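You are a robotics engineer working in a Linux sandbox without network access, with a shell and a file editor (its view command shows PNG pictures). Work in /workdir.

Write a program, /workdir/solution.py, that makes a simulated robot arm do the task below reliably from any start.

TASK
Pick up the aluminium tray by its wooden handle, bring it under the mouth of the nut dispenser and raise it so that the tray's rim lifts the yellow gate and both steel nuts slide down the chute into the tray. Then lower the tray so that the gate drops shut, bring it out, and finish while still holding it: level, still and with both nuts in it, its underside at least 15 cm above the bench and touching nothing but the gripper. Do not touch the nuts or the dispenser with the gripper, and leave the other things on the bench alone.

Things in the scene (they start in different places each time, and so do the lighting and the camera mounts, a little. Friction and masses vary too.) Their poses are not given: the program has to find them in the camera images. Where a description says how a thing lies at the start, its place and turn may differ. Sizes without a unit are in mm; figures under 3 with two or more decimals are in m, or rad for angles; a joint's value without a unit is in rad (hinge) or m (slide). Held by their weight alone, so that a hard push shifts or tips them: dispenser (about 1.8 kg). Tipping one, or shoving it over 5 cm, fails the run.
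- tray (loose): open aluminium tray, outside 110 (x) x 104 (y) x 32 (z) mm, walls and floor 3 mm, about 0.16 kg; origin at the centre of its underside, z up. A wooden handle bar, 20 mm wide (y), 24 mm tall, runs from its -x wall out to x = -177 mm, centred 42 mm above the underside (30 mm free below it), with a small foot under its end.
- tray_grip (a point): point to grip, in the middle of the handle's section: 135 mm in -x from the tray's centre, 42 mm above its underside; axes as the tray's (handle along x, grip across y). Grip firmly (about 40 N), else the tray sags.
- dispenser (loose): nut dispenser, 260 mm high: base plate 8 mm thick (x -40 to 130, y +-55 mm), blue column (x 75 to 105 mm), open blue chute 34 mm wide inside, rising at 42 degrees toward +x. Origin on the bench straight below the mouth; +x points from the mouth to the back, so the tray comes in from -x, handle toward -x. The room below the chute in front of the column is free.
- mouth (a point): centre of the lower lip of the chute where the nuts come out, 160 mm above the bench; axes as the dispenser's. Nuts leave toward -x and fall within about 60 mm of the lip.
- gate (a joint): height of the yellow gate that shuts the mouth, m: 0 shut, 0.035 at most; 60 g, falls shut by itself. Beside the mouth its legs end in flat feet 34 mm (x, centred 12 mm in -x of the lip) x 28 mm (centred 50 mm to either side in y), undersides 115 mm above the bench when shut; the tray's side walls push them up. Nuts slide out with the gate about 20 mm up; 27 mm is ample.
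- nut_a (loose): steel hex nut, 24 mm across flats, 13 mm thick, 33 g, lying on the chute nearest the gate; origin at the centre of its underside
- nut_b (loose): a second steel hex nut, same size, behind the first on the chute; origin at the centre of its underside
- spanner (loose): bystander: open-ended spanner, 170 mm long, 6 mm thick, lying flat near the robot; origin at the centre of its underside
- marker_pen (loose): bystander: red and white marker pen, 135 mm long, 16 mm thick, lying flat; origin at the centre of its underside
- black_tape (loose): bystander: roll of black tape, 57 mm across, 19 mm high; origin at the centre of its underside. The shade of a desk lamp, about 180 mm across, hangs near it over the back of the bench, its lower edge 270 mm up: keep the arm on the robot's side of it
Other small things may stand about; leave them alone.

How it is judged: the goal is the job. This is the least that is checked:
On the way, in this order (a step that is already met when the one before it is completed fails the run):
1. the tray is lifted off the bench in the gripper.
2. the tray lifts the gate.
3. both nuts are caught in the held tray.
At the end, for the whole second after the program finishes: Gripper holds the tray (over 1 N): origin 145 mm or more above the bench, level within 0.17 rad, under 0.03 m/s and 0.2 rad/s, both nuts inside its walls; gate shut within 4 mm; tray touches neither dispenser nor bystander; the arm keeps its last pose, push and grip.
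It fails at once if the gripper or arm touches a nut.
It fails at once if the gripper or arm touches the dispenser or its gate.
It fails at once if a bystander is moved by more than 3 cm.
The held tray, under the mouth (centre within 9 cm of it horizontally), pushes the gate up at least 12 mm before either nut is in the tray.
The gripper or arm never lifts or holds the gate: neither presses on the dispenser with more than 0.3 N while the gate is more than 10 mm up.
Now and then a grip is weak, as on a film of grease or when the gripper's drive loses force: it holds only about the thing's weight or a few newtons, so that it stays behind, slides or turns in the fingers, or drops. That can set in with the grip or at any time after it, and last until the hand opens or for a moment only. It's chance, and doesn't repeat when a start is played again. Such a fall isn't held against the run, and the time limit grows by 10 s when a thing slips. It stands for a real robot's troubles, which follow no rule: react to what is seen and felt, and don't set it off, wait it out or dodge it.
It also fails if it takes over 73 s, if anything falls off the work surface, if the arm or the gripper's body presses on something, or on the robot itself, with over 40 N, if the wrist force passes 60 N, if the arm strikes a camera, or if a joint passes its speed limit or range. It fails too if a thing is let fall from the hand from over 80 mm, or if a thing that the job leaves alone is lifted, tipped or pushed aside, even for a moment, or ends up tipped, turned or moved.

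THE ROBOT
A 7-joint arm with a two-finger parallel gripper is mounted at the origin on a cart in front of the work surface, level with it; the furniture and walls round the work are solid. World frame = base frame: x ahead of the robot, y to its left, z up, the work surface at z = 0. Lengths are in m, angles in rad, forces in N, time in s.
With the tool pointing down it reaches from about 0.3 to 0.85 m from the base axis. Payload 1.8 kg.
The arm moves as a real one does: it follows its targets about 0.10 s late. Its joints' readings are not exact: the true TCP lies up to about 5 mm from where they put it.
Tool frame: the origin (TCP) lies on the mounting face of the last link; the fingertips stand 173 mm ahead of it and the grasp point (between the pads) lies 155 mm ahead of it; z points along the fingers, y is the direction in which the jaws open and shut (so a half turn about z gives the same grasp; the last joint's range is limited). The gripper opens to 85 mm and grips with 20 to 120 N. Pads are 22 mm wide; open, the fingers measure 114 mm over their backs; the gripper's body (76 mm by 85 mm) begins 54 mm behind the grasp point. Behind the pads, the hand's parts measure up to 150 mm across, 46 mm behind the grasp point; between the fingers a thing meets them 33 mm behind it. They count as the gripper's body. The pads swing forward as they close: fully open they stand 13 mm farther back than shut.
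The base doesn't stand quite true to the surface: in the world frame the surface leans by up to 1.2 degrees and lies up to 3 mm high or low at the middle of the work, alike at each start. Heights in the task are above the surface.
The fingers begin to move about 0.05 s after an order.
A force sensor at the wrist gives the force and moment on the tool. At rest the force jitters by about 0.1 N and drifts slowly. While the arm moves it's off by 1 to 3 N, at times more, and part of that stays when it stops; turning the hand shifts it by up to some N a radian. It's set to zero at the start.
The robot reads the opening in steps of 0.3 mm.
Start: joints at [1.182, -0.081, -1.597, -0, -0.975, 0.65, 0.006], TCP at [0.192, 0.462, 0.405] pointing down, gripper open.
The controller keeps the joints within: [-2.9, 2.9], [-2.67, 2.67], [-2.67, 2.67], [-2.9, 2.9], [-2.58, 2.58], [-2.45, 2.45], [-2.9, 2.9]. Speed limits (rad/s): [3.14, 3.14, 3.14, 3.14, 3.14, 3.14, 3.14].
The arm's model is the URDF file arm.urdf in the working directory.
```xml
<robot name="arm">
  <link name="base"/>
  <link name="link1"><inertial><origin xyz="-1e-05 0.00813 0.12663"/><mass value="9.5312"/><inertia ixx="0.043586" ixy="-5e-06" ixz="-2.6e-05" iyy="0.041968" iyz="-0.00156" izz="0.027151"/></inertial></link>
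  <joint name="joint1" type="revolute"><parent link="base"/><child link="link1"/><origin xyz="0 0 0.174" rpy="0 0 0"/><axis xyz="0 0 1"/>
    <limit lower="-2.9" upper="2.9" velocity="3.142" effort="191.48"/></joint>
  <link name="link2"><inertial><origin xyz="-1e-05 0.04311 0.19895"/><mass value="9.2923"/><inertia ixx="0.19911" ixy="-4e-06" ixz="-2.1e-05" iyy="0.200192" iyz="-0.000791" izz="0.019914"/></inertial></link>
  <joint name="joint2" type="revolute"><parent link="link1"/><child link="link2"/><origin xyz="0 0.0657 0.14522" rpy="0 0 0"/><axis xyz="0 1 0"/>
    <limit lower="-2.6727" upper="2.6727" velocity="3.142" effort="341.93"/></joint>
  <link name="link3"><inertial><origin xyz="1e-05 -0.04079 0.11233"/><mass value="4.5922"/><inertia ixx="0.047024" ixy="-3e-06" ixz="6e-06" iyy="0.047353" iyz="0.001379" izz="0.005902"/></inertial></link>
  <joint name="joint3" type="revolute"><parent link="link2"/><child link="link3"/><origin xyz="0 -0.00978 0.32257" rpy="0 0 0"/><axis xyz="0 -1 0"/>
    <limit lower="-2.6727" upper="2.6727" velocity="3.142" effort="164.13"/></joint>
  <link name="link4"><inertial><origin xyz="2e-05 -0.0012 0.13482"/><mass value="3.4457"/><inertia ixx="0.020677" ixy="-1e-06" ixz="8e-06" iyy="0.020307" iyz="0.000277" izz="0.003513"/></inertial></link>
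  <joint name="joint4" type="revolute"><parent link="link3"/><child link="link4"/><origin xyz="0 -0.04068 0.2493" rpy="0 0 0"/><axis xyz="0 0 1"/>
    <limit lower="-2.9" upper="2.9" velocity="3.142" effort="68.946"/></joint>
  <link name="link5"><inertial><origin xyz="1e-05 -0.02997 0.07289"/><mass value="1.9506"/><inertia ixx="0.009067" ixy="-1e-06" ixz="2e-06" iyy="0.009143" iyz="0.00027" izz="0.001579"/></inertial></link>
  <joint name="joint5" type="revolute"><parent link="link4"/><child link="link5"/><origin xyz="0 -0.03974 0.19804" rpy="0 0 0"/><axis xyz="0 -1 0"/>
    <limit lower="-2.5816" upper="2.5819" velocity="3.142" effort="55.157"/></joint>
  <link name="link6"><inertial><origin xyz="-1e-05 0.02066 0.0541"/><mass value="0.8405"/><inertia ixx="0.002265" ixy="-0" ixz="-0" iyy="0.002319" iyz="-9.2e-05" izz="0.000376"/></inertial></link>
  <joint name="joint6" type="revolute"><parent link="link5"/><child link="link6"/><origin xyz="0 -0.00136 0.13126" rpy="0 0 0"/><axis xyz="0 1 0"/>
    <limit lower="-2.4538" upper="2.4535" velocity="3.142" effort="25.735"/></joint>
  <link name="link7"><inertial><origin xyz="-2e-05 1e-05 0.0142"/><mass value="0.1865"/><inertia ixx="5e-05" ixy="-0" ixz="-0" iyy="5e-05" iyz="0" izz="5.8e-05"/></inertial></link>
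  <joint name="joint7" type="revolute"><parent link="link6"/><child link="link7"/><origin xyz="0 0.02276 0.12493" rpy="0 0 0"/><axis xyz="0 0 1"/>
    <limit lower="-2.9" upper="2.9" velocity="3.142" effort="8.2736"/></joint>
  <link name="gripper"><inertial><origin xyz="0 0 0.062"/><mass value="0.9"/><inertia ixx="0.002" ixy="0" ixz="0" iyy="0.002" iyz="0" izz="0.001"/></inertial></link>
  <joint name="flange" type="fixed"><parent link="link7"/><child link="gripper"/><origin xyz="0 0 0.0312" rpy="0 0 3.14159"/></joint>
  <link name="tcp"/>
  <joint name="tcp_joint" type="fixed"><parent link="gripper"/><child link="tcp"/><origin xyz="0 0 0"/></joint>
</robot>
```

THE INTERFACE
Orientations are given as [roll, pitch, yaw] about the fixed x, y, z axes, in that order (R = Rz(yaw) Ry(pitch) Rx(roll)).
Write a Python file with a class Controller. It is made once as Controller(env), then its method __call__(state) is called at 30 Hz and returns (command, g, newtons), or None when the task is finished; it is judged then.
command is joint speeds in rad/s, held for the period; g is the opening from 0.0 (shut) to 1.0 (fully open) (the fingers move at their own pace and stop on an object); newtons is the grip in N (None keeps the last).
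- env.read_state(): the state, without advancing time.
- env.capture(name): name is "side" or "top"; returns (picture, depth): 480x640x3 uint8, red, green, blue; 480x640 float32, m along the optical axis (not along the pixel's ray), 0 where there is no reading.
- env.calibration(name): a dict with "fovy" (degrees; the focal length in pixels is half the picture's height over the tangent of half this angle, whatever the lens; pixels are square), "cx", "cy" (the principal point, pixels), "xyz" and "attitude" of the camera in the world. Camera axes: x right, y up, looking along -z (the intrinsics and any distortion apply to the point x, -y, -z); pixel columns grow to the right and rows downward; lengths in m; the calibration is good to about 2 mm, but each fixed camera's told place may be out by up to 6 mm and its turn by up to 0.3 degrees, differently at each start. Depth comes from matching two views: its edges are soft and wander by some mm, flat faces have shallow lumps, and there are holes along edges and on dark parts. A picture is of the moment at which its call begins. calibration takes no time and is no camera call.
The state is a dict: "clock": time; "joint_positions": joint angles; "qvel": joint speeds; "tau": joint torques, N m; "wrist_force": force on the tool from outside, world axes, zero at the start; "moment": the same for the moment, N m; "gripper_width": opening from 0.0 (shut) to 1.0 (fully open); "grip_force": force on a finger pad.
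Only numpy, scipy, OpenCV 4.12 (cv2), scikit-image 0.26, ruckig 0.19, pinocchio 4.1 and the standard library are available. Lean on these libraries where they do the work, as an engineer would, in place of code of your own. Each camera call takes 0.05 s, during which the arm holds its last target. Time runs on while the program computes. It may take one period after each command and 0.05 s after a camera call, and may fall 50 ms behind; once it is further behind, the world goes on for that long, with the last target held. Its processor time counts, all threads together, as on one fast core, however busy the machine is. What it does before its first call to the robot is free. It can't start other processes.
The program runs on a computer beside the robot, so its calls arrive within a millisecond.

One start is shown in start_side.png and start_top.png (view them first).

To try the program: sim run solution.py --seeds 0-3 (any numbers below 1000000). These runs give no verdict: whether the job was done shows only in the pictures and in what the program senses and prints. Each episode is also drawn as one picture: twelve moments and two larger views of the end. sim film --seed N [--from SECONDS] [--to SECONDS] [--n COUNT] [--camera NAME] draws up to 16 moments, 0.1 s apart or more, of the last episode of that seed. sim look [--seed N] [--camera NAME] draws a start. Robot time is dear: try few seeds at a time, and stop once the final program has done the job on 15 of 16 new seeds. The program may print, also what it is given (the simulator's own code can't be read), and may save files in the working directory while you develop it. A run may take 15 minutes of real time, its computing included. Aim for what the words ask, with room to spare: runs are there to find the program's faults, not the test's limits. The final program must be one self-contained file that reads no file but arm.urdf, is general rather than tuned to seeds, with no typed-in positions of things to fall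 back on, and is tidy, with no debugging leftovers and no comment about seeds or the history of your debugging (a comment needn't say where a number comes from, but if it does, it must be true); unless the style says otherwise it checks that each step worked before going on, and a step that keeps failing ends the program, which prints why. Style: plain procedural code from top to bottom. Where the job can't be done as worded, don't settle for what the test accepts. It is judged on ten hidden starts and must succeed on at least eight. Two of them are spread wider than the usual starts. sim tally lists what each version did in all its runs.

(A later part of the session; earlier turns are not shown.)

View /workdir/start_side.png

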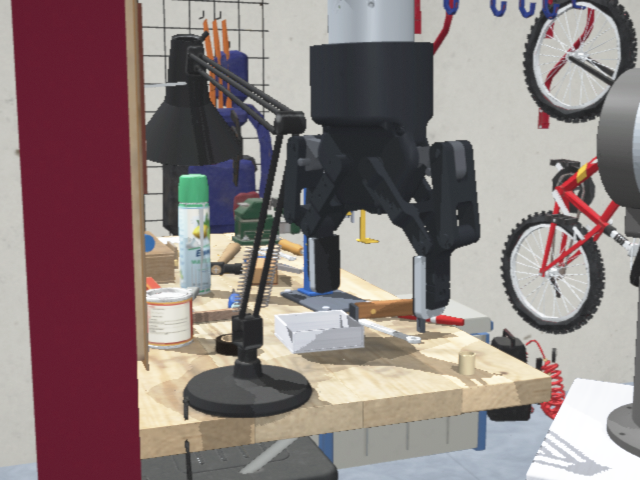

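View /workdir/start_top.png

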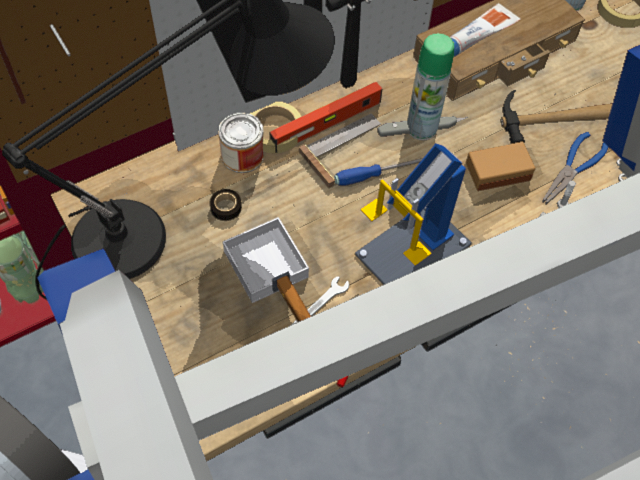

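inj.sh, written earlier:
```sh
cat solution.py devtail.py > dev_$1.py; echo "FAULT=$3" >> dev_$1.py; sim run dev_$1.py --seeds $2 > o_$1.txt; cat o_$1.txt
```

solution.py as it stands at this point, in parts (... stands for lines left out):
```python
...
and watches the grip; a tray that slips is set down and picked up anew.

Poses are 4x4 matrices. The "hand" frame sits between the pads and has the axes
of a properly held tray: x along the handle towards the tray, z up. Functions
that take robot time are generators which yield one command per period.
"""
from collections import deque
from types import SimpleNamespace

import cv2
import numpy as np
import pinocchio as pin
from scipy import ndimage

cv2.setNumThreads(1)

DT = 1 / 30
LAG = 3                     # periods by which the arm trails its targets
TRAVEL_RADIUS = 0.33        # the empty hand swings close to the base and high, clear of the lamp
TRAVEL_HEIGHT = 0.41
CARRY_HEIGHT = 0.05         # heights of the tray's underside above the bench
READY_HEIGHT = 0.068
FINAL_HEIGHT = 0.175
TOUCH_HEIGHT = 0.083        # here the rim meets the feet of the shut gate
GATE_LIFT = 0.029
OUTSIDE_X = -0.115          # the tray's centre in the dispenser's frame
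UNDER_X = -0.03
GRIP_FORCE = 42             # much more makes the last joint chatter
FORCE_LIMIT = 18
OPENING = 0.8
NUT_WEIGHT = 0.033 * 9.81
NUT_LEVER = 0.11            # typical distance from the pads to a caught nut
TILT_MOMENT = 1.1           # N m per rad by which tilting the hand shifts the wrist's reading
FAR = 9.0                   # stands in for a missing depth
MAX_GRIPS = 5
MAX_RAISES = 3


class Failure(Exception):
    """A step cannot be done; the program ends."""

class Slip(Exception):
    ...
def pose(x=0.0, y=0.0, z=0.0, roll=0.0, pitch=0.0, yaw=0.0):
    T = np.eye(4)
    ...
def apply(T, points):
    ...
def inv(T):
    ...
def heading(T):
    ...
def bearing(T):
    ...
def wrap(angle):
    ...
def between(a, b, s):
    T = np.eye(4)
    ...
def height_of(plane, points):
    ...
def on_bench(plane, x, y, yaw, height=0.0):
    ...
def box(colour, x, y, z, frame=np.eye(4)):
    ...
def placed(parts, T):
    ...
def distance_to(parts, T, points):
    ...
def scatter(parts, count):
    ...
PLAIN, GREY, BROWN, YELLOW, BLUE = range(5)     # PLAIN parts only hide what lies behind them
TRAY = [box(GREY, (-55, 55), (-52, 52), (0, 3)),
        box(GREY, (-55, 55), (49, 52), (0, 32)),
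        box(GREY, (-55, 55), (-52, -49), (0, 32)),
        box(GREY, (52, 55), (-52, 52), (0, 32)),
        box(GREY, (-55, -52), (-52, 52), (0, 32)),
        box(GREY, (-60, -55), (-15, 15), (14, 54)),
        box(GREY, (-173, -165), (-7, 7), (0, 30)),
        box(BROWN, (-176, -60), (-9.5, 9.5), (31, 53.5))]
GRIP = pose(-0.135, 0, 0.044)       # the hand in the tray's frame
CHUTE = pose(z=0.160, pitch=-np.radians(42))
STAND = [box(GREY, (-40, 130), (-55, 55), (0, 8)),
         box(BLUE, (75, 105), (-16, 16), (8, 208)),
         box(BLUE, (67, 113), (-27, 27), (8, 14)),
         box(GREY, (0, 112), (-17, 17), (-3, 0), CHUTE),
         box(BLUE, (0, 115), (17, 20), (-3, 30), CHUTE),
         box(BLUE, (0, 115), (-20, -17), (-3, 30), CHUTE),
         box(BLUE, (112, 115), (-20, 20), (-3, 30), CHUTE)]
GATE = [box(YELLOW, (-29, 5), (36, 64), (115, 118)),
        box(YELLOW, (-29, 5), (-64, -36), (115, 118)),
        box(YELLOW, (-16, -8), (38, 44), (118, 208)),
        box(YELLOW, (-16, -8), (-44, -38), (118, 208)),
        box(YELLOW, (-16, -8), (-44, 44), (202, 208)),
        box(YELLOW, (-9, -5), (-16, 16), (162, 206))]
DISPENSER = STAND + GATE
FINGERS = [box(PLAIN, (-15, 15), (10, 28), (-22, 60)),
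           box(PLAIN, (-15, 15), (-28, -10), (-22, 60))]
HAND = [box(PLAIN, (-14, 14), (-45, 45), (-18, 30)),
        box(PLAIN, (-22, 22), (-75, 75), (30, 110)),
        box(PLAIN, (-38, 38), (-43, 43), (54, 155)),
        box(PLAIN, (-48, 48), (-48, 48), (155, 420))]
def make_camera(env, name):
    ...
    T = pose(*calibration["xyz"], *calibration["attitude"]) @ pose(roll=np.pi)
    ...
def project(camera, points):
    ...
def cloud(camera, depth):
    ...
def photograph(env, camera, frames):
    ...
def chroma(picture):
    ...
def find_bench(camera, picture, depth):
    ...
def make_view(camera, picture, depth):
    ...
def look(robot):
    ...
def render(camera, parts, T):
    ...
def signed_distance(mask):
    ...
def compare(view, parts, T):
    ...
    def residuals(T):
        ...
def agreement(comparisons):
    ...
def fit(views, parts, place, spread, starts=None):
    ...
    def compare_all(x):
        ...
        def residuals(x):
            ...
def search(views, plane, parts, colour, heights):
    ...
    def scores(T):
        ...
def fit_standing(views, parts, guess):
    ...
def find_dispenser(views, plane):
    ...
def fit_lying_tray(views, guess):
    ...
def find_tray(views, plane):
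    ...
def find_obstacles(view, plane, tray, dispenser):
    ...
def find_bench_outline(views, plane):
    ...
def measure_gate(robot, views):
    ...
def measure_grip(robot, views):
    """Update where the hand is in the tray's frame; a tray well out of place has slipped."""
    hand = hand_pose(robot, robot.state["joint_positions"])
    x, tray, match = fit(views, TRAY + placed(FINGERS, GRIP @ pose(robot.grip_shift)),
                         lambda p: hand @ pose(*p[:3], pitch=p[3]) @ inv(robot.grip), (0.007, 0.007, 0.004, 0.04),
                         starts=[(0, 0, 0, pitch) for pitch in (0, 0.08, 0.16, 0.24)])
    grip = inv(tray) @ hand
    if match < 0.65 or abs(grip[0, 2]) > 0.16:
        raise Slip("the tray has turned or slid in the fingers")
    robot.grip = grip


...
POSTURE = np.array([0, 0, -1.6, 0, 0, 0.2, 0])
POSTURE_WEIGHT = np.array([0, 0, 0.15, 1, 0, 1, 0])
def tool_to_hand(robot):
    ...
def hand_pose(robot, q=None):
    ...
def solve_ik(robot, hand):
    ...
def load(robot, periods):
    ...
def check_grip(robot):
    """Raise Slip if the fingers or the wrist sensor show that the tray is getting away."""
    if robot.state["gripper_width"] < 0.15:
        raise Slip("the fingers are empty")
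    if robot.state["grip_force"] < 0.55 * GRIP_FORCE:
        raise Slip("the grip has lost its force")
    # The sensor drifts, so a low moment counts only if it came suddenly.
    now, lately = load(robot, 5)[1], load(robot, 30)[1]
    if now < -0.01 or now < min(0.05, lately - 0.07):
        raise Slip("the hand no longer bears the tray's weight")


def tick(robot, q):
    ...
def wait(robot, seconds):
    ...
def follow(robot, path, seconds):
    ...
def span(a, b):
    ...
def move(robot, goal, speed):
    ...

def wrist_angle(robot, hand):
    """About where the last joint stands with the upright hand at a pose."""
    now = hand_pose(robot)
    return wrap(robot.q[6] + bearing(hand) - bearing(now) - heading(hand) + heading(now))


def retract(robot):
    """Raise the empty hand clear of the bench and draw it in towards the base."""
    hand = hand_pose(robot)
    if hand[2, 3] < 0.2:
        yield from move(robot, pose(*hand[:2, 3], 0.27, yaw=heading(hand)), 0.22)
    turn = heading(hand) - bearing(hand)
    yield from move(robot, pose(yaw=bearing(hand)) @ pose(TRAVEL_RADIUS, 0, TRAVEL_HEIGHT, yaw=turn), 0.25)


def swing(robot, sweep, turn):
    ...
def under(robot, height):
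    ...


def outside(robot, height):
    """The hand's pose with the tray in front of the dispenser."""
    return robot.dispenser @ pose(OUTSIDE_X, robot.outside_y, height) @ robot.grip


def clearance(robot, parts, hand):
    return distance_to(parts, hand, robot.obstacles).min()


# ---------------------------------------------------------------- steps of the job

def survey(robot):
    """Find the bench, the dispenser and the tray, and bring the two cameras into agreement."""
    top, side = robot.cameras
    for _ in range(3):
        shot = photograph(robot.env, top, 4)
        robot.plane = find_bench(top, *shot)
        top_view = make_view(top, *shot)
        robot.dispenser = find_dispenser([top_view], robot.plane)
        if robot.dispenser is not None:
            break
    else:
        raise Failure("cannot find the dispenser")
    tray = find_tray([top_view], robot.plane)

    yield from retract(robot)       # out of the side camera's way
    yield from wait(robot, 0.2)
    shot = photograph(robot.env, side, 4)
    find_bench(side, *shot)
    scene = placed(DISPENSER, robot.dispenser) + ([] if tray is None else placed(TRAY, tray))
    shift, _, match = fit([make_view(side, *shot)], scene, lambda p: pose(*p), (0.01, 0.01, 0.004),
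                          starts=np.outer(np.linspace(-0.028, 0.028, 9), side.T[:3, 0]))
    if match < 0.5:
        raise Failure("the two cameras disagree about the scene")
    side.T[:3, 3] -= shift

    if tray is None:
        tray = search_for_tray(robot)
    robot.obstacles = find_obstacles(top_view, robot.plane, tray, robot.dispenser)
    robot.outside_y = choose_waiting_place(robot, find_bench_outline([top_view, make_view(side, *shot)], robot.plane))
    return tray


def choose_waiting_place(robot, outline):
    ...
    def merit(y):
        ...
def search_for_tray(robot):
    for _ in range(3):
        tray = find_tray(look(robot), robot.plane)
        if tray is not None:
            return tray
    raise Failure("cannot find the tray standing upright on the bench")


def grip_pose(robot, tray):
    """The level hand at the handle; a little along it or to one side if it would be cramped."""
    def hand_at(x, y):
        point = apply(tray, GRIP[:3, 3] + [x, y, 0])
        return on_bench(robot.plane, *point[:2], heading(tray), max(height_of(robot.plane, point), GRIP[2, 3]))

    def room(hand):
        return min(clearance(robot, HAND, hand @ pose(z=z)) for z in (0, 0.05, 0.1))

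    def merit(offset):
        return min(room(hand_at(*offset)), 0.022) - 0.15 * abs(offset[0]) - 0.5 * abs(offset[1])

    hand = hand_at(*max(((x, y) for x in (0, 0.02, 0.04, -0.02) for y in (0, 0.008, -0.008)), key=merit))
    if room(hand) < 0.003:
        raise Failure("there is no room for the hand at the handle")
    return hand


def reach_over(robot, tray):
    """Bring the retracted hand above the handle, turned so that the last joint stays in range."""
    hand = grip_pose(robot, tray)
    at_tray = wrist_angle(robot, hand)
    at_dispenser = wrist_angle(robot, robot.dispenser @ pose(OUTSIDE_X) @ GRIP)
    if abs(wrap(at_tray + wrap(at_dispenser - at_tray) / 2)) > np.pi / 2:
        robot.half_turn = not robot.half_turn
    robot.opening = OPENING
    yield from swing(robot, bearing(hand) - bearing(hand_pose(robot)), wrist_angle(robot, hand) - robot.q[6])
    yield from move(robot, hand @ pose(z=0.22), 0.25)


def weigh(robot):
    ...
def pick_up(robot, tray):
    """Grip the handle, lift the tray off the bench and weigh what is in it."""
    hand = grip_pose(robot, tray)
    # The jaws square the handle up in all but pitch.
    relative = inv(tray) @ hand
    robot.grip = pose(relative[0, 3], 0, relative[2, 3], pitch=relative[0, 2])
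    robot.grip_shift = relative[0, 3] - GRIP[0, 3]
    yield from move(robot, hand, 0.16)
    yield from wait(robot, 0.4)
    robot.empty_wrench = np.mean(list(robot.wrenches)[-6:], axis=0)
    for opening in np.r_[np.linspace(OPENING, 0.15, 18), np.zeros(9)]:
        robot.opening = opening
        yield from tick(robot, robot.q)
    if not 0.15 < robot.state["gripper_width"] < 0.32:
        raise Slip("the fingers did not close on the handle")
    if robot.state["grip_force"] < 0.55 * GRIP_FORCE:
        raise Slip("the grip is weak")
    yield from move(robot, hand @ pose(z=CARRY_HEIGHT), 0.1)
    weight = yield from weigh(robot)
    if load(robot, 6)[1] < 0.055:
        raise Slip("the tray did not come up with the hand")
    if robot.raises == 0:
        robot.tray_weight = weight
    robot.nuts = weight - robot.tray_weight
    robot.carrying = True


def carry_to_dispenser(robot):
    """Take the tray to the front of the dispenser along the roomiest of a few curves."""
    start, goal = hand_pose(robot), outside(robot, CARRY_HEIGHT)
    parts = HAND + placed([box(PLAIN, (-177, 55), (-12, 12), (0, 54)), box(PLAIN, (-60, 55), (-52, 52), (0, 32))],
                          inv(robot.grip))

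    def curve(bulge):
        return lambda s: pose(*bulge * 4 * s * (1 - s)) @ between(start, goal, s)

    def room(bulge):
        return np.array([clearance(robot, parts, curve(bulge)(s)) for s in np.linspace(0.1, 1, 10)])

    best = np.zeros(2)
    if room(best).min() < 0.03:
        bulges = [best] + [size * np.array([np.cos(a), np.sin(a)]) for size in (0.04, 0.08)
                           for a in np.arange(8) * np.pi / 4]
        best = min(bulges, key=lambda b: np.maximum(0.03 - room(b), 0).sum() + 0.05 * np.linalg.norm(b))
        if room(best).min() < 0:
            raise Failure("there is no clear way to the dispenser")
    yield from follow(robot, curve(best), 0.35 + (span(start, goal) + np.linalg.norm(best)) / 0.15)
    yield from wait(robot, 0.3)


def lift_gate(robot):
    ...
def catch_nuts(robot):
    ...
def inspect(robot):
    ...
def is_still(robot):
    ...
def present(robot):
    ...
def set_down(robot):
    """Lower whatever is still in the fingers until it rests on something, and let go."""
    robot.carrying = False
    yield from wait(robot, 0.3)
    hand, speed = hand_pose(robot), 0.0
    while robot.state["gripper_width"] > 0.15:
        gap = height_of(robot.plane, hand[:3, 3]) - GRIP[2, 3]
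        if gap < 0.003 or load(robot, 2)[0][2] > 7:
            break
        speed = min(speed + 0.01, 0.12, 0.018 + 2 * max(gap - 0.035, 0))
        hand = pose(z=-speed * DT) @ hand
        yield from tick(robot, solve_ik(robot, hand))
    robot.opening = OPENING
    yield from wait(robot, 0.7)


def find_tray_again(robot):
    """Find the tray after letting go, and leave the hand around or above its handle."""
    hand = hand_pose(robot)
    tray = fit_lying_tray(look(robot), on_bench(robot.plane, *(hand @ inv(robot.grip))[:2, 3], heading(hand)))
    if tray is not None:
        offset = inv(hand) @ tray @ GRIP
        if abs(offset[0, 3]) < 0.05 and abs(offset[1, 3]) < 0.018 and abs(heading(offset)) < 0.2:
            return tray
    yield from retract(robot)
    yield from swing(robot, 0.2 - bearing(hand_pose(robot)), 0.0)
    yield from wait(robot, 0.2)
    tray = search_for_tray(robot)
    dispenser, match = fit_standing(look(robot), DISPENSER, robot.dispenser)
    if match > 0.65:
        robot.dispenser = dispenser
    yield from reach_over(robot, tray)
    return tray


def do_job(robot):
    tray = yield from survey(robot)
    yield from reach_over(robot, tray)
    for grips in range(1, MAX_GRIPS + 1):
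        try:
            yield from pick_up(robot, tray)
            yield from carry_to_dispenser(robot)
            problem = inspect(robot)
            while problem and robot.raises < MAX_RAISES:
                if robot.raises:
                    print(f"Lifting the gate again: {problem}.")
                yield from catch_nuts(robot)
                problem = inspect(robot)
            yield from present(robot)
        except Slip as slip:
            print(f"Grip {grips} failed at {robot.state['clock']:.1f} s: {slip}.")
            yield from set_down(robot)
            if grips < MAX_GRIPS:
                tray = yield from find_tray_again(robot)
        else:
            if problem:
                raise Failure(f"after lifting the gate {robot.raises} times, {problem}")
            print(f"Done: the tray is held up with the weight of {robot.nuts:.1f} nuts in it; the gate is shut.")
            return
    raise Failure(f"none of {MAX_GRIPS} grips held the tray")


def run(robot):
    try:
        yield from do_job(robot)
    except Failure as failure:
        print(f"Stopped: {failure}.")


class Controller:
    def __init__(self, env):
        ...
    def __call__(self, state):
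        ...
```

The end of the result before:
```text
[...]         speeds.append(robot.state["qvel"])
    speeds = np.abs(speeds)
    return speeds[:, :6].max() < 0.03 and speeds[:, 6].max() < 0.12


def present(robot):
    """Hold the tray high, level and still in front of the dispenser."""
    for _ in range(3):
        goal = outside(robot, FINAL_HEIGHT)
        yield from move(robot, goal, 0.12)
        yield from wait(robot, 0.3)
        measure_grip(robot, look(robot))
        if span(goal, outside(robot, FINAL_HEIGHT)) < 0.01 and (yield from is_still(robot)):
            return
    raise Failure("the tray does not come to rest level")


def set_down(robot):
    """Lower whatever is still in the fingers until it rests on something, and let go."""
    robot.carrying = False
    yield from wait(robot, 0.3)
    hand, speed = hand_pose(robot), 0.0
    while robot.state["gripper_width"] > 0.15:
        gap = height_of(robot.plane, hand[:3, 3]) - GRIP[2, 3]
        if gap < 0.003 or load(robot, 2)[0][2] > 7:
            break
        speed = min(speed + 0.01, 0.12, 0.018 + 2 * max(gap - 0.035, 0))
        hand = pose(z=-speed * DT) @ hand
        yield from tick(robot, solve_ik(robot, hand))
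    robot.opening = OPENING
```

```bash
cd /workdir; sed -i 's/if match < 0.65 or abs/if match < 0.55 or abs/; s/    x, tray, match = fit(views, TRAY + placed/    _, tray, match = fit(views, TRAY + placed/' solution.py
cat > kin.py <<'E'
import pickle,collections
from solution import *
import solution as S_
L,S,F,cams,plane,D0,obs=pickle.load(open('data/r11170.pkl','rb'))
V=[make_view(c,np.float32(s[2]),np.float32(s[3])) for c,s in zip(cams,S)];outline=find_bench_outline(V,plane)
static=obs[:-400];own=apply(inv(D0),obs[-400:]);model=pin.buildModelFromUrdf('arm.urdf');tp=scatter(TRAY,400)
def one(k):
    g=np.random.default_rng(k)
    while 1:
        T=on_bench(plane,g.uniform(.46,.67),g.uniform(-.22,.03),g.uniform(-.1,1.9));D=on_bench(plane,g.uniform(.48,.66),g.uniform(-.46,-.26),g.uniform(-1.15,-.05))
        if distance_to(DISPENSER,D,apply(T,tp)).min()>.025 and distance_to(TRAY,T,static).min()>.025 and distance_to(DISPENSER,D,static).min()>.02:break
    q=L[0]['joint_positions']
    r=SimpleNamespace(model=model,data=model.createData(),tcp=model.getFrameId('tcp'),q=q,past=deque([q],4),half_turn=False,opening=1,wrenches=deque(maxlen=30),empty_wrench=np.zeros((2,3)),plane=plane,dispenser=D,obstacles=np.vstack([static,apply(D,own)]),grip=GRIP,grip_shift=0,carrying=False)
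    r.outside_y=choose_waiting_place(r,outline)
    def job():
        yield from retract(r);yield from reach_over(r,T);h=grip_pose(r,T);r.grip=pose((inv(T)@h)[0,3],0,.044)
        yield from move(r,h,.16);yield from move(r,h@pose(z=.05),.1);yield from carry_to_dispenser(r)
        for f,z in((under,.068),(under,.112),(under,.068),(outside,.05),(outside,.175)): yield from move(r,f(r,z),.2)
        yield from move(r,outside(r,0),.1);yield from retract(r);yield from swing(r,.2-bearing(hand_pose(r)),0.)
    r.state=dict(joint_positions=q,wrist_force=np.zeros(3),moment=np.zeros(3));m=9;Q=[];vm=0
    try:
        for i,c in enumerate(job()):
            r.state['joint_positions']=r.past[0];Q.append(r.q);vm=max(vm,abs(c[0]).max())
            if i%4==0:m=min(m,clearance(r,HAND,hand_pose(r)))
    except Failure as e: return str(e),m,np.zeros(7),vm,T,D
    return 'ok',m,abs(np.array(Q)).max(0),vm,T,D
from multiprocessing import Pool
R=Pool(4).map(one,range(300));print(collections.Counter(r[0] for r in R))
ok=[r for r in R if r[0]=='ok'];print(np.percentile([r[1] for r in ok],[0,2,5,10,50]).round(3),np.max([r[2] for r in ok],0).round(2),max(r[3] for r in ok))
for r in R:
    if r[0]!='ok' or r[1]<.008: print(r[0][:20],round(r[1],3),r[4][:2,3].round(2),round(heading(r[4]),2),r[5][:2,3].round(2),round(heading(r[5]),2))
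E
OMP_NUM_THREADS=1 python kin.py
```

```text
Counter({'ok': 297, 'there is no room for the hand at the handle': 3})
[-0.01   0.006  0.015  0.022  0.07 ] [1.19 0.79 2.34 0.01 1.8  0.65 2.36] 1.5576961919705479
ok -0.004 [ 0.55 -0.02] 1.87 [ 0.55 -0.27] -0.13
ok 0.006 [ 0.54 -0.16] 1.7 [ 0.64 -0.3 ] -0.28
there is no room for 0.258 [ 0.63 -0.19] 0.52 [ 0.54 -0.34] -0.48
ok 0.001 [ 0.56 -0.04] 1.78 [ 0.48 -0.46] -0.62
there is no room for 0.258 [ 0.47 -0.2 ] 1.47 [ 0.53 -0.34] -0.96
ok -0.01 [ 0.6  -0.04] 1.71 [ 0.48 -0.27] -0.37
there is no room for 0.258 [ 0.6  -0.04] 1.8 [ 0.63 -0.34] -1.03
ok 0.001 [ 0.55 -0.01] 1.81 [ 0.59 -0.29] -0.42
ok 0.004 [ 0.46 -0.16] 1.33 [ 0.55 -0.28] -0.87
ok -0.01 [ 0.6  -0.08] 1.8 [ 0.54 -0.3 ] -0.47
```

```bash
cd /workdir; python - <<'E'
s=open('kin.py').read()
s=s.replace("if i%4==0:m=min(m,clearance(r,HAND,hand_pose(r)))","""if i%3==0:
                H=hand_pose(r);d=distance_to(HAND,H,r.obstacles)
                if d.min()<m: m=d.min();w=(i,H[:3,3].round(2),r.obstacles[d.argmin()].round(2),d.argmin()>=len(static))""").replace("    return 'ok',m","    if m<.008:print(k,round(m,3),w)\n    return 'ok',m")
open('kin.py','w').write(s)
E
OMP_NUM_THREADS=1 python kin.py | head -14
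```

```text
129 0.006 (246, array([ 0.55, -0.28,  0.09]), array([ 0.63, -0.29,  0.2 ]), np.True_)
217 -0.01 (171, array([ 0.62, -0.19,  0.26]), array([ 0.68, -0.18,  0.3 ]), np.False_)
166 0.001 (186, array([ 0.59, -0.18,  0.21]), array([ 0.66, -0.14,  0.29]), np.False_)
238 0.001 (180, array([ 0.58, -0.14,  0.23]), array([ 0.66, -0.14,  0.29]), np.False_)
239 0.004 (219, array([ 0.44, -0.25,  0.08]), array([ 0.5 , -0.29,  0.12]), np.True_)
4 -0.004 (177, array([ 0.58, -0.13,  0.25]), array([ 0.66, -0.13,  0.29]), np.False_)
284 -0.01 (174, array([ 0.62, -0.2 ,  0.26]), array([ 0.68, -0.18,  0.3 ]), np.False_)
Counter({'ok': 297, 'there is no room for the hand at the handle': 3})
[-0.01   0.006  0.015  0.022  0.069] [1.19 0.79 2.34 0.01 1.8  0.65 2.36] 1.5576961919705479
ok -0.004 [ 0.55 -0.02] 1.87 [ 0.55 -0.27] -0.13
ok 0.006 [ 0.54 -0.16] 1.7 [ 0.64 -0.3 ] -0.28
there is no room for 0.258 [ 0.63 -0.19] 0.52 [ 0.54 -0.34] -0.48
ok 0.001 [ 0.56 -0.04] 1.78 [ 0.48 -0.46] -0.62
there is no room for 0.258 [ 0.47 -0.2 ] 1.47 [ 0.53 -0.34] -0.96
```

```bash
cd /workdir; python - <<'E'
s=open('solution.py').read()
def rep(a,b):
    global s
    assert s.count(a)==1,a
    s=s.replace(a,b)
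def sect(a,b,t):
    global s
    i=s.index(a);j=s.index(b,i);s=s[:i]+t+s[j:]
rep('''def clearance(robot, parts, hand):
    return distance_to(parts, hand, robot.obstacles).min()


''','')
sect("def retract","def swing",'''def clearance(robot, parts, hand):
    return distance_to(parts, hand, robot.obstacles).min()


def travel_pose(hand):
    """The hand drawn in towards the base and raised."""
    return pose(yaw=bearing(hand)) @ pose(TRAVEL_RADIUS, 0, TRAVEL_HEIGHT, yaw=heading(hand) - bearing(hand))


def hover_pose(robot, hand):
    """The roomiest stop straight above a low pose, on the way to or from the travel pose."""
    def room(hover):
        return min(clearance(robot, HAND, between(hover, end, s))
                   for end in (travel_pose(hand), hand) for s in (0, 0.15, 0.3, 0.5, 0.75))

    hovers = [pose(*hand[:2, 3], max(z, hand[2, 3]), yaw=heading(hand)) for z in (0.27, 0.2, 0.13)]
    return max(hovers, key=lambda hover: min(room(hover), 0.04))


''')
rep("    yield from retract(robot)       # out of the side camera's way","    yield from move(robot, travel_pose(hand_pose(robot)), 0.25)     # out of the side camera's way")
rep("    yield from retract(robot)\n","    yield from move(robot, hover_pose(robot, hand), 0.22)\n    yield from move(robot, travel_pose(hand), 0.25)\n")
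rep("swing(robot, 0.2 - bearing(hand_pose(robot)), 0.0)","swing(robot, ASIDE_BEARING - bearing(hand), 0.0)")
rep("CARRY_HEIGHT = 0.05 ","ASIDE_BEARING = 0.2         # there the arm is out of both cameras' way\nCARRY_HEIGHT = 0.05 ")
rep("move(robot, hand @ pose(z=0.22), 0.25)","move(robot, hover_pose(robot, hand), 0.25)")
rep("for s in np.linspace(0.1, 1, 10)","for s in np.linspace(0.2, 1, 12) ** 2")
rep("    if not 0.15 < robot.state[\"gripper_width\"] < 0.32:","    if not MIN_WIDTH < robot.state[\"gripper_width\"] < MAX_WIDTH:")
s=s.replace('robot.state["gripper_width"] < 0.15','robot.state["gripper_width"] < MIN_WIDTH').replace('robot.state["gripper_width"] > 0.15','robot.state["gripper_width"] > MIN_WIDTH').replace("np.linspace(OPENING, 0.15, 18)","np.linspace(OPENING, MIN_WIDTH, 18)").replace("0.55 * GRIP_FORCE","WEAK_GRIP")
rep("FORCE_LIMIT = 18\nOPENING = 0.8\n","WEAK_GRIP = 0.55 * GRIP_FORCE\nFORCE_LIMIT = 18\nOPENING = 0.8\nMIN_WIDTH, MAX_WIDTH = 0.15, 0.32   # openings that mean the handle is between the pads\n")
open('solution.py','w').write(s)
k=open('kin.py').read()
k=k.replace("yield from retract(r);yield from reach","yield from move(r,travel_pose(hand_pose(r)),.25);yield from reach").replace("yield from retract(r);yield from swing","h=hand_pose(r);yield from move(r,hover_pose(r,h),.22);yield from move(r,travel_pose(h),.25);yield from swing")
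open('kin.py','w').write(k)
E
OMP_NUM_THREADS=1 python kin.py | head -8; sim run solution.py --seeds 100-103
```

```text
129 0.005 (195, array([ 0.55, -0.28,  0.17]), array([ 0.63, -0.29,  0.2 ]), np.True_)
217 0.002 (243, array([ 0.61, -0.19,  0.09]), array([ 0.66, -0.14,  0.29]), np.False_)
239 0.004 (186, array([ 0.44, -0.25,  0.09]), array([ 0.5 , -0.29,  0.12]), np.True_)
284 0.005 (195, array([ 0.62, -0.2 ,  0.08]), array([ 0.56, -0.24,  0.12]), np.True_)
Counter({'ok': 297, 'there is no room for the hand at the handle': 3})
[0.002 0.009 0.02  0.026 0.069] [1.19 0.8  2.34 0.01 1.8  0.65 2.36] 1.5576963791500398
ok 0.005 [ 0.54 -0.16] 1.7 [ 0.64 -0.3 ] -0.28
there is no room for 0.258 [ 0.63 -0.19] 0.52 [ 0.54 -0.34] -0.48
seed 100: ran (26.42 s, 1.18 s of it while the program computed)
  peaks (forces smoothed over 0.04 s; joint_speed as a share of its limit): {'wrist_N': 3.62, 'joint_speed': 0.43}
  printed:
    Done: the tray is held up with the weight of 2.1 nuts in it; the gate is shut.
seed 101: ran (28.02 s, 1.32 s of it while the program computed)
  peaks (forces smoothed over 0.04 s; joint_speed as a share of its limit): {'wrist_N': 4.12, 'joint_speed': 0.44}
  printed:
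    Grip 1 failed at 9.3 s: the grip is weak.
    Done: the tray is held up with the weight of 1.5 nuts in it; the gate is shut.
seed 102: ran (25.02 s, 1.15 s of it while the program computed)
  peaks (forces smoothed over 0.04 s; joint_speed as a share of its limit): {'wrist_N': 4.39, 'joint_speed': 0.44}
  printed:
    Done: the tray is held up with the weight of 1.8 nuts in it; the gate is shut.
seed 103: ran (3.85 s, 0.65 s of it while the program computed)
  peaks (forces smoothed over 0.04 s; joint_speed as a share of its limit): {'wrist_N': 0.98, 'joint_speed': 0.2}
  printed:
    Stopped: there is no room for the hand at the handle.
seed 100 drawn, picture: /workdir/pics/film_29_100.png
seed 101 drawn, picture: /workdir/pics/film_29_101.png
seed 102 drawn, picture: /workdir/pics/film_29_102.png
seed 103 drawn, picture: /workdir/pics/film_29_103.png
4 run
```

View /workdir/pics/film_29_103.png

```bash
cd /workdir; bash inj.sh a 103 None; n=$(grep -o 'data/r[0-9]*.pkl' o_a.txt); python - <<E
import pickle
from solution import *
L,S,F,cams,plane,D,obs=pickle.load(open('$n','rb'))
T=F[1][3];print(inv(D)@T@GRIP)
for x in(-.03,-.02,0,.02,.04,.05):
  o=[]
  for y in(-.008,0,.008):
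    d=[distance_to(HAND,T@GRIP@pose(x,y,z),obs) for z in(0,.05,.1)];k=np.argmin([a.min() for a in d]);o.append((round(float(d[k].min()),3),int(k),apply(inv(D),obs[d[k].argmin()]).round(3)))
  print(x,o)
cv2.imwrite('pics/a.png',np.hstack([cv2.resize(s[2][130:380,200:520],None,fx=2.8,fy=2.8,interpolation=cv2.INTER_CUBIC) for s in S[:2]])[...,::-1])
E
```

View /workdir/pics/a.png

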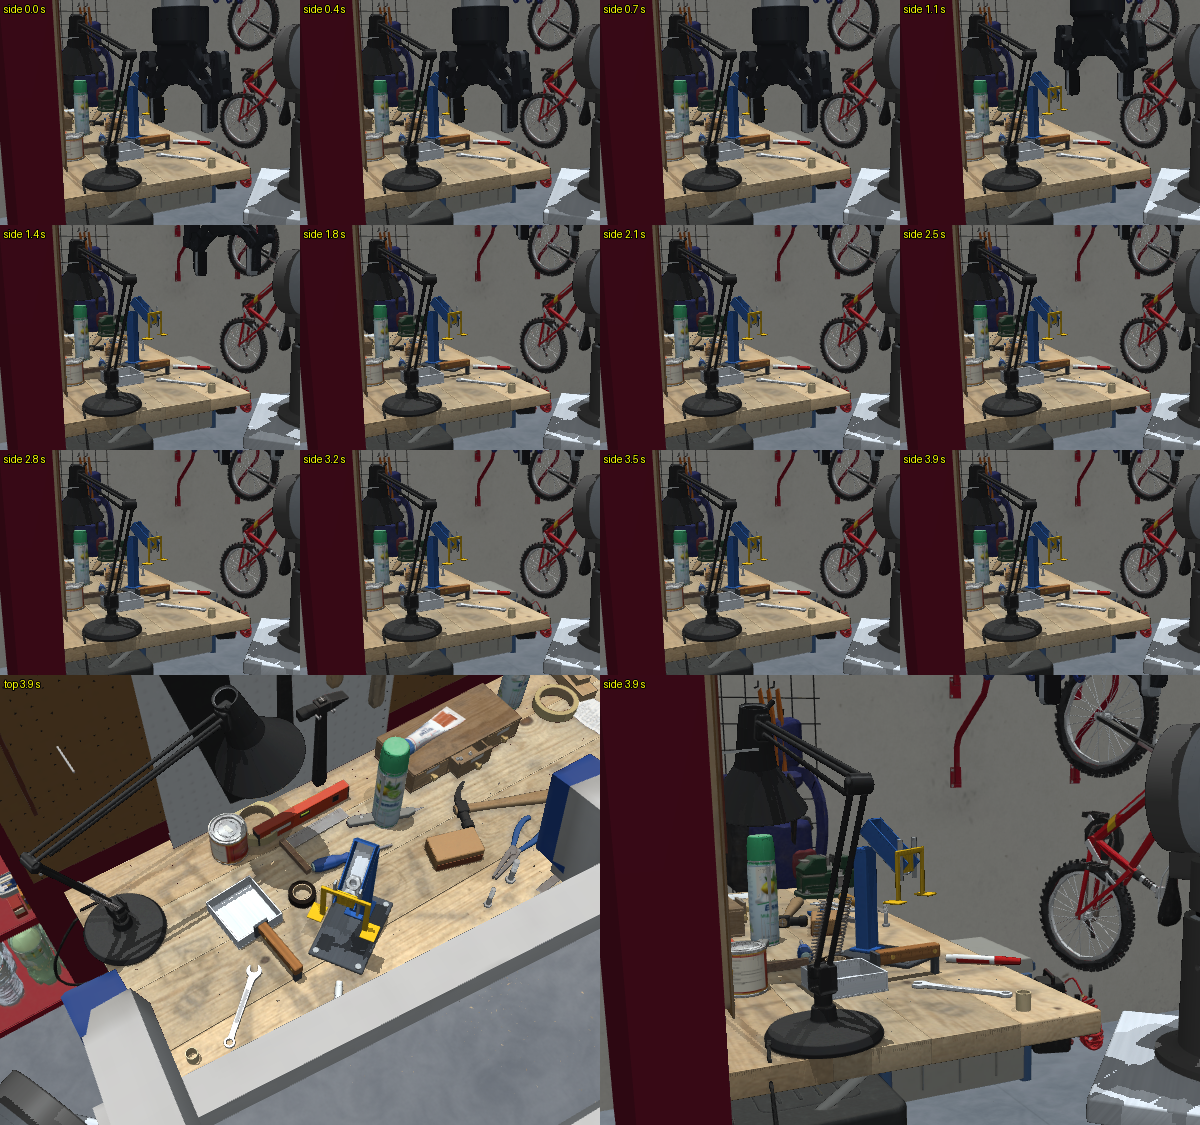

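```text
seed 103: ran (3.85 s, 0.65 s of it while the program computed)
  peaks (forces smoothed over 0.04 s; joint_speed as a share of its limit): {'wrist_N': 0.98, 'joint_speed': 0.2}
  printed:
      0.0 fit_standing [ 5.   0.2 64.2] 0.90
      0.0 fit_standing [  0.9  -3.  -49.5] 0.95
      0.0 fit_lying_tray [-0.4 -0.2  0.2  0.6  2.8 -4.3] 0.95
      2.1 survey [-1.1 -6.6  0.2] 0.86
    Stopped: there is no room for the hand at the handle.
      hf [] [0.008 0.008 0.013 0.006 0.03  0.006 0.003]
    data/r12407.pkl D [ 0.558 -0.317] -0.2
seed 103 drawn, picture: /workdir/pics/film_30_103.png
1 run
[[ 4.85039059e-01 -8.74492488e-01  1.20652104e-19 -7.77870734e-02]
 [ 8.74492488e-01  4.85039059e-01  7.25505494e-20  8.35280304e-02]
 [-1.82091712e-19  3.79790592e-19  1.00000000e+00  4.40000002e-02]
 [ 0.00000000e+00  0.00000000e+00  0.00000000e+00  1.00000000e+00]]
-0.03 [(-0.003, 0, array([-0.024,  0.042,  0.116])), (-0.003, 0, array([-0.024,  0.042,  0.116])), (-0.001, 0, array([-0.026,  0.045,  0.118]))]
-0.02 [(-0.013, 0, array([-0.024,  0.042,  0.116])), (-0.011, 0, array([-0.026,  0.045,  0.118])), (-0.005, 0, array([-0.027,  0.047,  0.116]))]
0 [(-0.02, 0, array([-0.025,  0.056,  0.116])), (-0.018, 0, array([-0.027,  0.058,  0.117])), (-0.01, 0, array([-0.027,  0.058,  0.117]))]
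0.02 [(-0.01, 0, array([-0.007,  0.062,  0.115])), (-0.006, 0, array([-0.017,  0.054,  0.117])), (-0.004, 0, array([-0.027,  0.058,  0.117]))]
0.04 [(-0.002, 0, array([0.001, 0.062, 0.116])), (0.003, 0, array([-0.007,  0.062,  0.115])), (0.006, 0, array([-0.007,  0.062,  0.115]))]
0.05 [(0.008, 0, array([0.004, 0.061, 0.118])), (0.009, 0, array([0.001, 0.062, 0.116])), (0.014, 0, array([-0.007,  0.062,  0.115]))]
```

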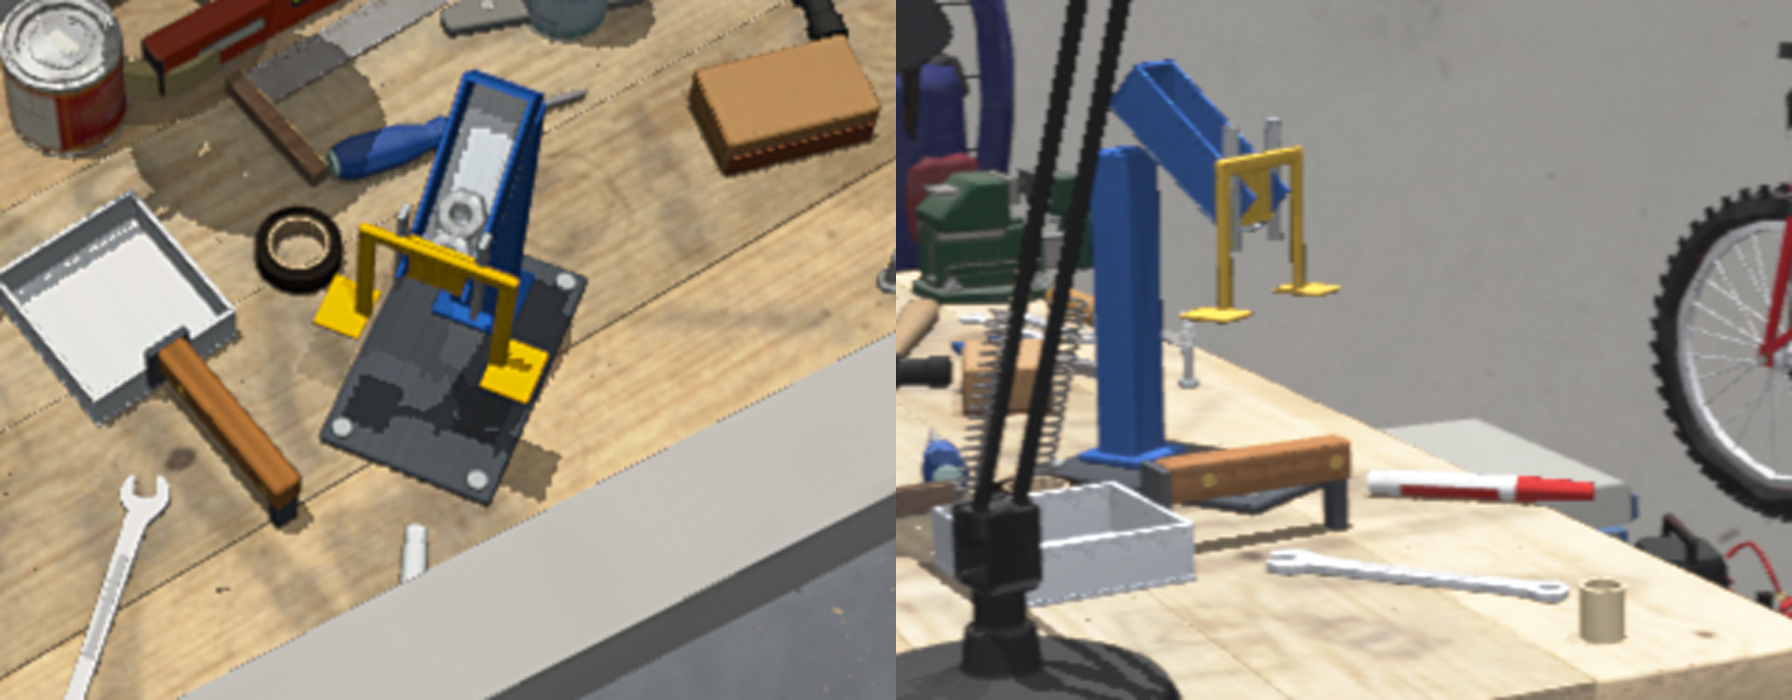

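```bash
cd /workdir; python - <<'E'
s=open('solution.py').read()
def rep(a,b):
    global s
    assert s.count(a)==1,a
    s=s.replace(a,b)
def sect(a,b,t):
    global s
    i=s.index(a);j=s.index(b,i);s=s[:i]+t+s[j:]
rep("NUT_WEIGHT =","AMPLE_ROOM = 0.022          # clearance for the hand that covers the errors of camera and arm\nLEAN = 0.55                 # how far the hand leans back to reach a handle next to the gate\nNUT_WEIGHT =")
rep("MAX_GRIPS = 5","MAX_GRIPS = 6")
sect("def grip_pose","def reach_over",'''def room_to_grip(robot, hand):
    return min(clearance(robot, HAND, hand @ pose(z=z)) for z in (0, 0.04, 0.08, 0.12))


def grip_pose(robot, tray):
    """The hand at the handle: upright at the usual grip, or shifted and leaning as room requires."""
    def hand_at(x, y, lean):
        point = apply(tray, GRIP[:3, 3] + [x, y, 0])
        height = max(height_of(robot.plane, point), GRIP[2, 3])
        return on_bench(robot.plane, *point[:2], heading(tray), height) @ pose(pitch=-lean)

    def merit(choice):
        return min(room_to_grip(robot, hand_at(*choice)), AMPLE_ROOM) - np.abs(choice) @ [0.1, 0.4, 0.012]

    hand = hand_at(0, 0, 0)
    if room_to_grip(robot, hand) < AMPLE_ROOM:
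        hand = hand_at(*max(product((0, 0.02, 0.04, -0.018), (0, 0.008, -0.008), (0, LEAN)), key=merit))
    if room_to_grip(robot, hand) < 0.003:
        raise Failure("there is no room for the hand at the handle")
    return hand


''')
rep("from types import","from itertools import product\nfrom types import")
rep('''    hovers = [pose(*hand[:2, 3], max(z, hand[2, 3]), yaw=heading(hand)) for z in (0.27, 0.2, 0.13)]''','''    hovers = [hand @ pose(z=max(z - hand[2, 3], 0)) for z in (0.27, 0.2, 0.13)]''')
rep("The roomiest stop straight above a low pose,","The roomiest stop straight back from a low pose,")
rep("pitch=relative[0, 2])","pitch=np.arcsin(relative[0, 2]))")
rep("def carry_to_dispenser",'''def turn_handle_clear(robot):
    """Turn the held tray about its centre until an upright hand has room at the handle."""
    tray = hand_pose(robot) @ inv(robot.grip)
    lying = on_bench(robot.plane, *tray[:2, 3], heading(tray))

    def merit(turn):
        room = min(room_to_grip(robot, lying @ pose(yaw=turn) @ GRIP),
                   clearance(robot, TRAY, lying @ pose(yaw=turn)) + 0.02)
        on_the_way = min(clearance(robot, HAND, tray @ pose(yaw=turn * s) @ robot.grip) for s in (0.3, 0.6, 1))
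        return min(room, 0.035) + 2 * min(on_the_way, AMPLE_ROOM) - 0.01 * abs(turn)

    turn = max(np.linspace(-0.7, 0.7, 15), key=merit)
    yield from follow(robot, lambda s: tray @ pose(yaw=turn * s) @ robot.grip, 0.6 + 1.5 * abs(turn))


def carry_to_dispenser''')
sect("def do_job","def run(",'''def fetch_nuts(robot):
    """With the tray in hand, do the rest of the job."""
    yield from carry_to_dispenser(robot)
    problem = inspect(robot)
    while problem and robot.raises < MAX_RAISES:
        if robot.raises:
            print(f"Lifting the gate again: {problem}.")
        yield from catch_nuts(robot)
        problem = inspect(robot)
    yield from present(robot)
    if problem:
        raise Failure(f"after lifting the gate {robot.raises} times, {problem}")


def do_job(robot):
    tray = yield from survey(robot)
    yield from reach_over(robot, tray)
    for grips in range(1, MAX_GRIPS + 1):
        try:
            yield from pick_up(robot, tray)
            if robot.grip[0, 2] > -LEAN / 2:
                return (yield from fetch_nuts(robot))
            print("The handle lies close to the gate: turning it clear for an upright grip.")
            yield from turn_handle_clear(robot)
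        except Slip as slip:
            print(f"Grip {grips} failed at {robot.state['clock']:.1f} s: {slip}.")
        yield from set_down(robot)
        if grips < MAX_GRIPS:
            tray = yield from find_tray_again(robot)
    raise Failure(f"none of {MAX_GRIPS} grips held the tray as needed")


''')
rep('''        yield from do_job(robot)
''','''        yield from do_job(robot)
        print(f"Done: the tray is held up with the weight of {robot.nuts:.1f} nuts in it; the gate is shut.")
''')
open('solution.py','w').write(s)
k=open('kin.py').read()
k=k.replace("apply(T,tp)).min()>.025","apply(T,tp)).min()>.012").replace("    q=L[0]","    q=L[0]")
k=k.replace("        if distance_to(DISPENSER,D,apply","        if (k%3==0 or distance_to(GATE,D,(T@GRIP@pose(z=.07))[None,:3,3])[0]<.1) and distance_to(DISPENSER,D,apply")
k=k.replace("""r.grip=pose((inv(T)@h)[0,3],0,.044)
        yield from move(r,h,.16);yield from move(r,h@pose(z=.05),.1);yield from carry""","""r.grip=pose((inv(T)@h)[0,3],0,.044,pitch=np.arcsin((inv(T)@h)[0,2]))
        yield from move(r,h,.16);yield from move(r,h@pose(z=.05),.1)
        if r.grip[0,2]<-.2:
            r.n=1;yield from turn_handle_clear(r);h=hand_pose(r);h[2,3]=.047;yield from move(r,h,.1)
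            t=h@inv(r.grip);h=grip_pose(r,t);r.grip=GRIP
            if h[2,0]>.2: raise Failure('lean twice')
            yield from move(r,h,.16);yield from move(r,h@pose(z=.05),.1)
        yield from carry""").replace("return 'ok',m","return 'ok'+('L' if hasattr(r,'n') else ''),m").replace("r[0]=='ok'","r[0][:2]=='ok'").replace("r[0]!='ok' or r[1]<.008","r[0][:2]!='ok'").replace("m<.008","m<.01")
open('kin.py','w').write(k)
E
OMP_NUM_THREADS=1 python kin.py
```

```text
1 0.01 (201, array([ 0.49, -0.25,  0.05]), array([ 0.53, -0.3 ,  0.12]), np.True_)
4 0.006 (204, array([ 0.59, -0.15,  0.04]), array([ 0.56, -0.21,  0.12]), np.True_)
299 0.005 (198, array([ 0.48, -0.22,  0.04]), array([ 0.49, -0.26,  0.12]), np.True_)
65 0.006 (204, array([ 0.48, -0.35,  0.1 ]), array([ 0.56, -0.37,  0.21]), np.True_)
72 0.009 (285, array([ 0.61, -0.23,  0.09]), array([ 0.54, -0.26,  0.12]), np.True_)
229 0.004 (234, array([ 0.49, -0.37,  0.05]), array([ 0.51, -0.36,  0.12]), np.True_)
242 0.008 (210, array([ 0.42, -0.31,  0.05]), array([ 0.46, -0.31,  0.12]), np.True_)
129 0.006 (246, array([ 0.55, -0.28,  0.09]), array([ 0.63, -0.29,  0.2 ]), np.True_)
153 0.009 (207, array([ 0.56, -0.17,  0.05]), array([ 0.53, -0.22,  0.12]), np.True_)
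154 0.004 (189, array([ 0.54, -0.26,  0.14]), array([ 0.61, -0.29,  0.21]), np.True_)
166 0.01 (207, array([ 0.6 , -0.19,  0.04]), array([ 0.57, -0.24,  0.12]), np.True_)
275 0.007 (204, array([ 0.5 , -0.23,  0.04]), array([ 0.58, -0.24,  0.12]), np.True_)
277 0.003 (198, array([ 0.5 , -0.23,  0.04]), array([ 0.49, -0.28,  0.12]), np.True_)
279 0.008 (210, array([ 0.42, -0.28,  0.05]), array([ 0.44, -0.37,  0.12]), np.True_)
284 0.005 (240, array([ 0.62, -0.2 ,  0.09]), array([ 0.66, -0.14,  0.29]), np.False_)
177 0.008 (207, array([ 0.51, -0.22,  0.09]), array([ 0.57, -0.28,  0.2 ]), np.True_)
260 0.009 (216, array([ 0.54, -0.25,  0.05]), array([ 0.61, -0.3 ,  0.12]), np.True_)
Counter({'ok': 271, 'okL': 17, 'there is no room for the hand at the handle': 9, "the next pose is out of the arm's reach": 2, 'there is no clear way to the dispenser': 1})
[0.003 0.006 0.01  0.016 0.03 ] [1.3  1.08 2.44 0.63 1.8  1.15 2.36] 2.4379425354269815
there is no room for 0.258 [ 0.55 -0.19] 0.93 [ 0.53 -0.34] -0.68
there is no room for 0.258 [ 0.56 -0.11] 0.73 [ 0.49 -0.26] -0.65
there is no room for 0.258 [ 0.53 -0.21] 1.89 [ 0.65 -0.35] -0.06
there is no clear wa 0.003 [ 0.61 -0.13] 1.74 [ 0.52 -0.29] -0.73
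there is no room for 0.258 [ 0.65 -0.19] 0.78 [ 0.6  -0.34] -1.08
there is no room for 0.258 [ 0.47 -0.2 ] 1.47 [ 0.53 -0.34] -0.96
there is no room for 0.258 [ 0.5  -0.13] 1.14 [ 0.49 -0.31] -0.36
the next pose is out 0.026 [ 0.51 -0.06] 1.8 [ 0.62 -0.26] -1.14
there is no room for 0.258 [ 0.65 -0.17] 0.82 [ 0.6  -0.34] -1.03
the next pose is out 0.039 [ 0.46 -0.04] 1.87 [ 0.56 -0.26] -1.14
there is no room for 0.258 [ 0.53 -0.21] 0.85 [ 0.5  -0.37] -1.1
there is no room for 0.258 [ 0.58 -0.11] 0.9 [ 0.55 -0.26] -0.28
```

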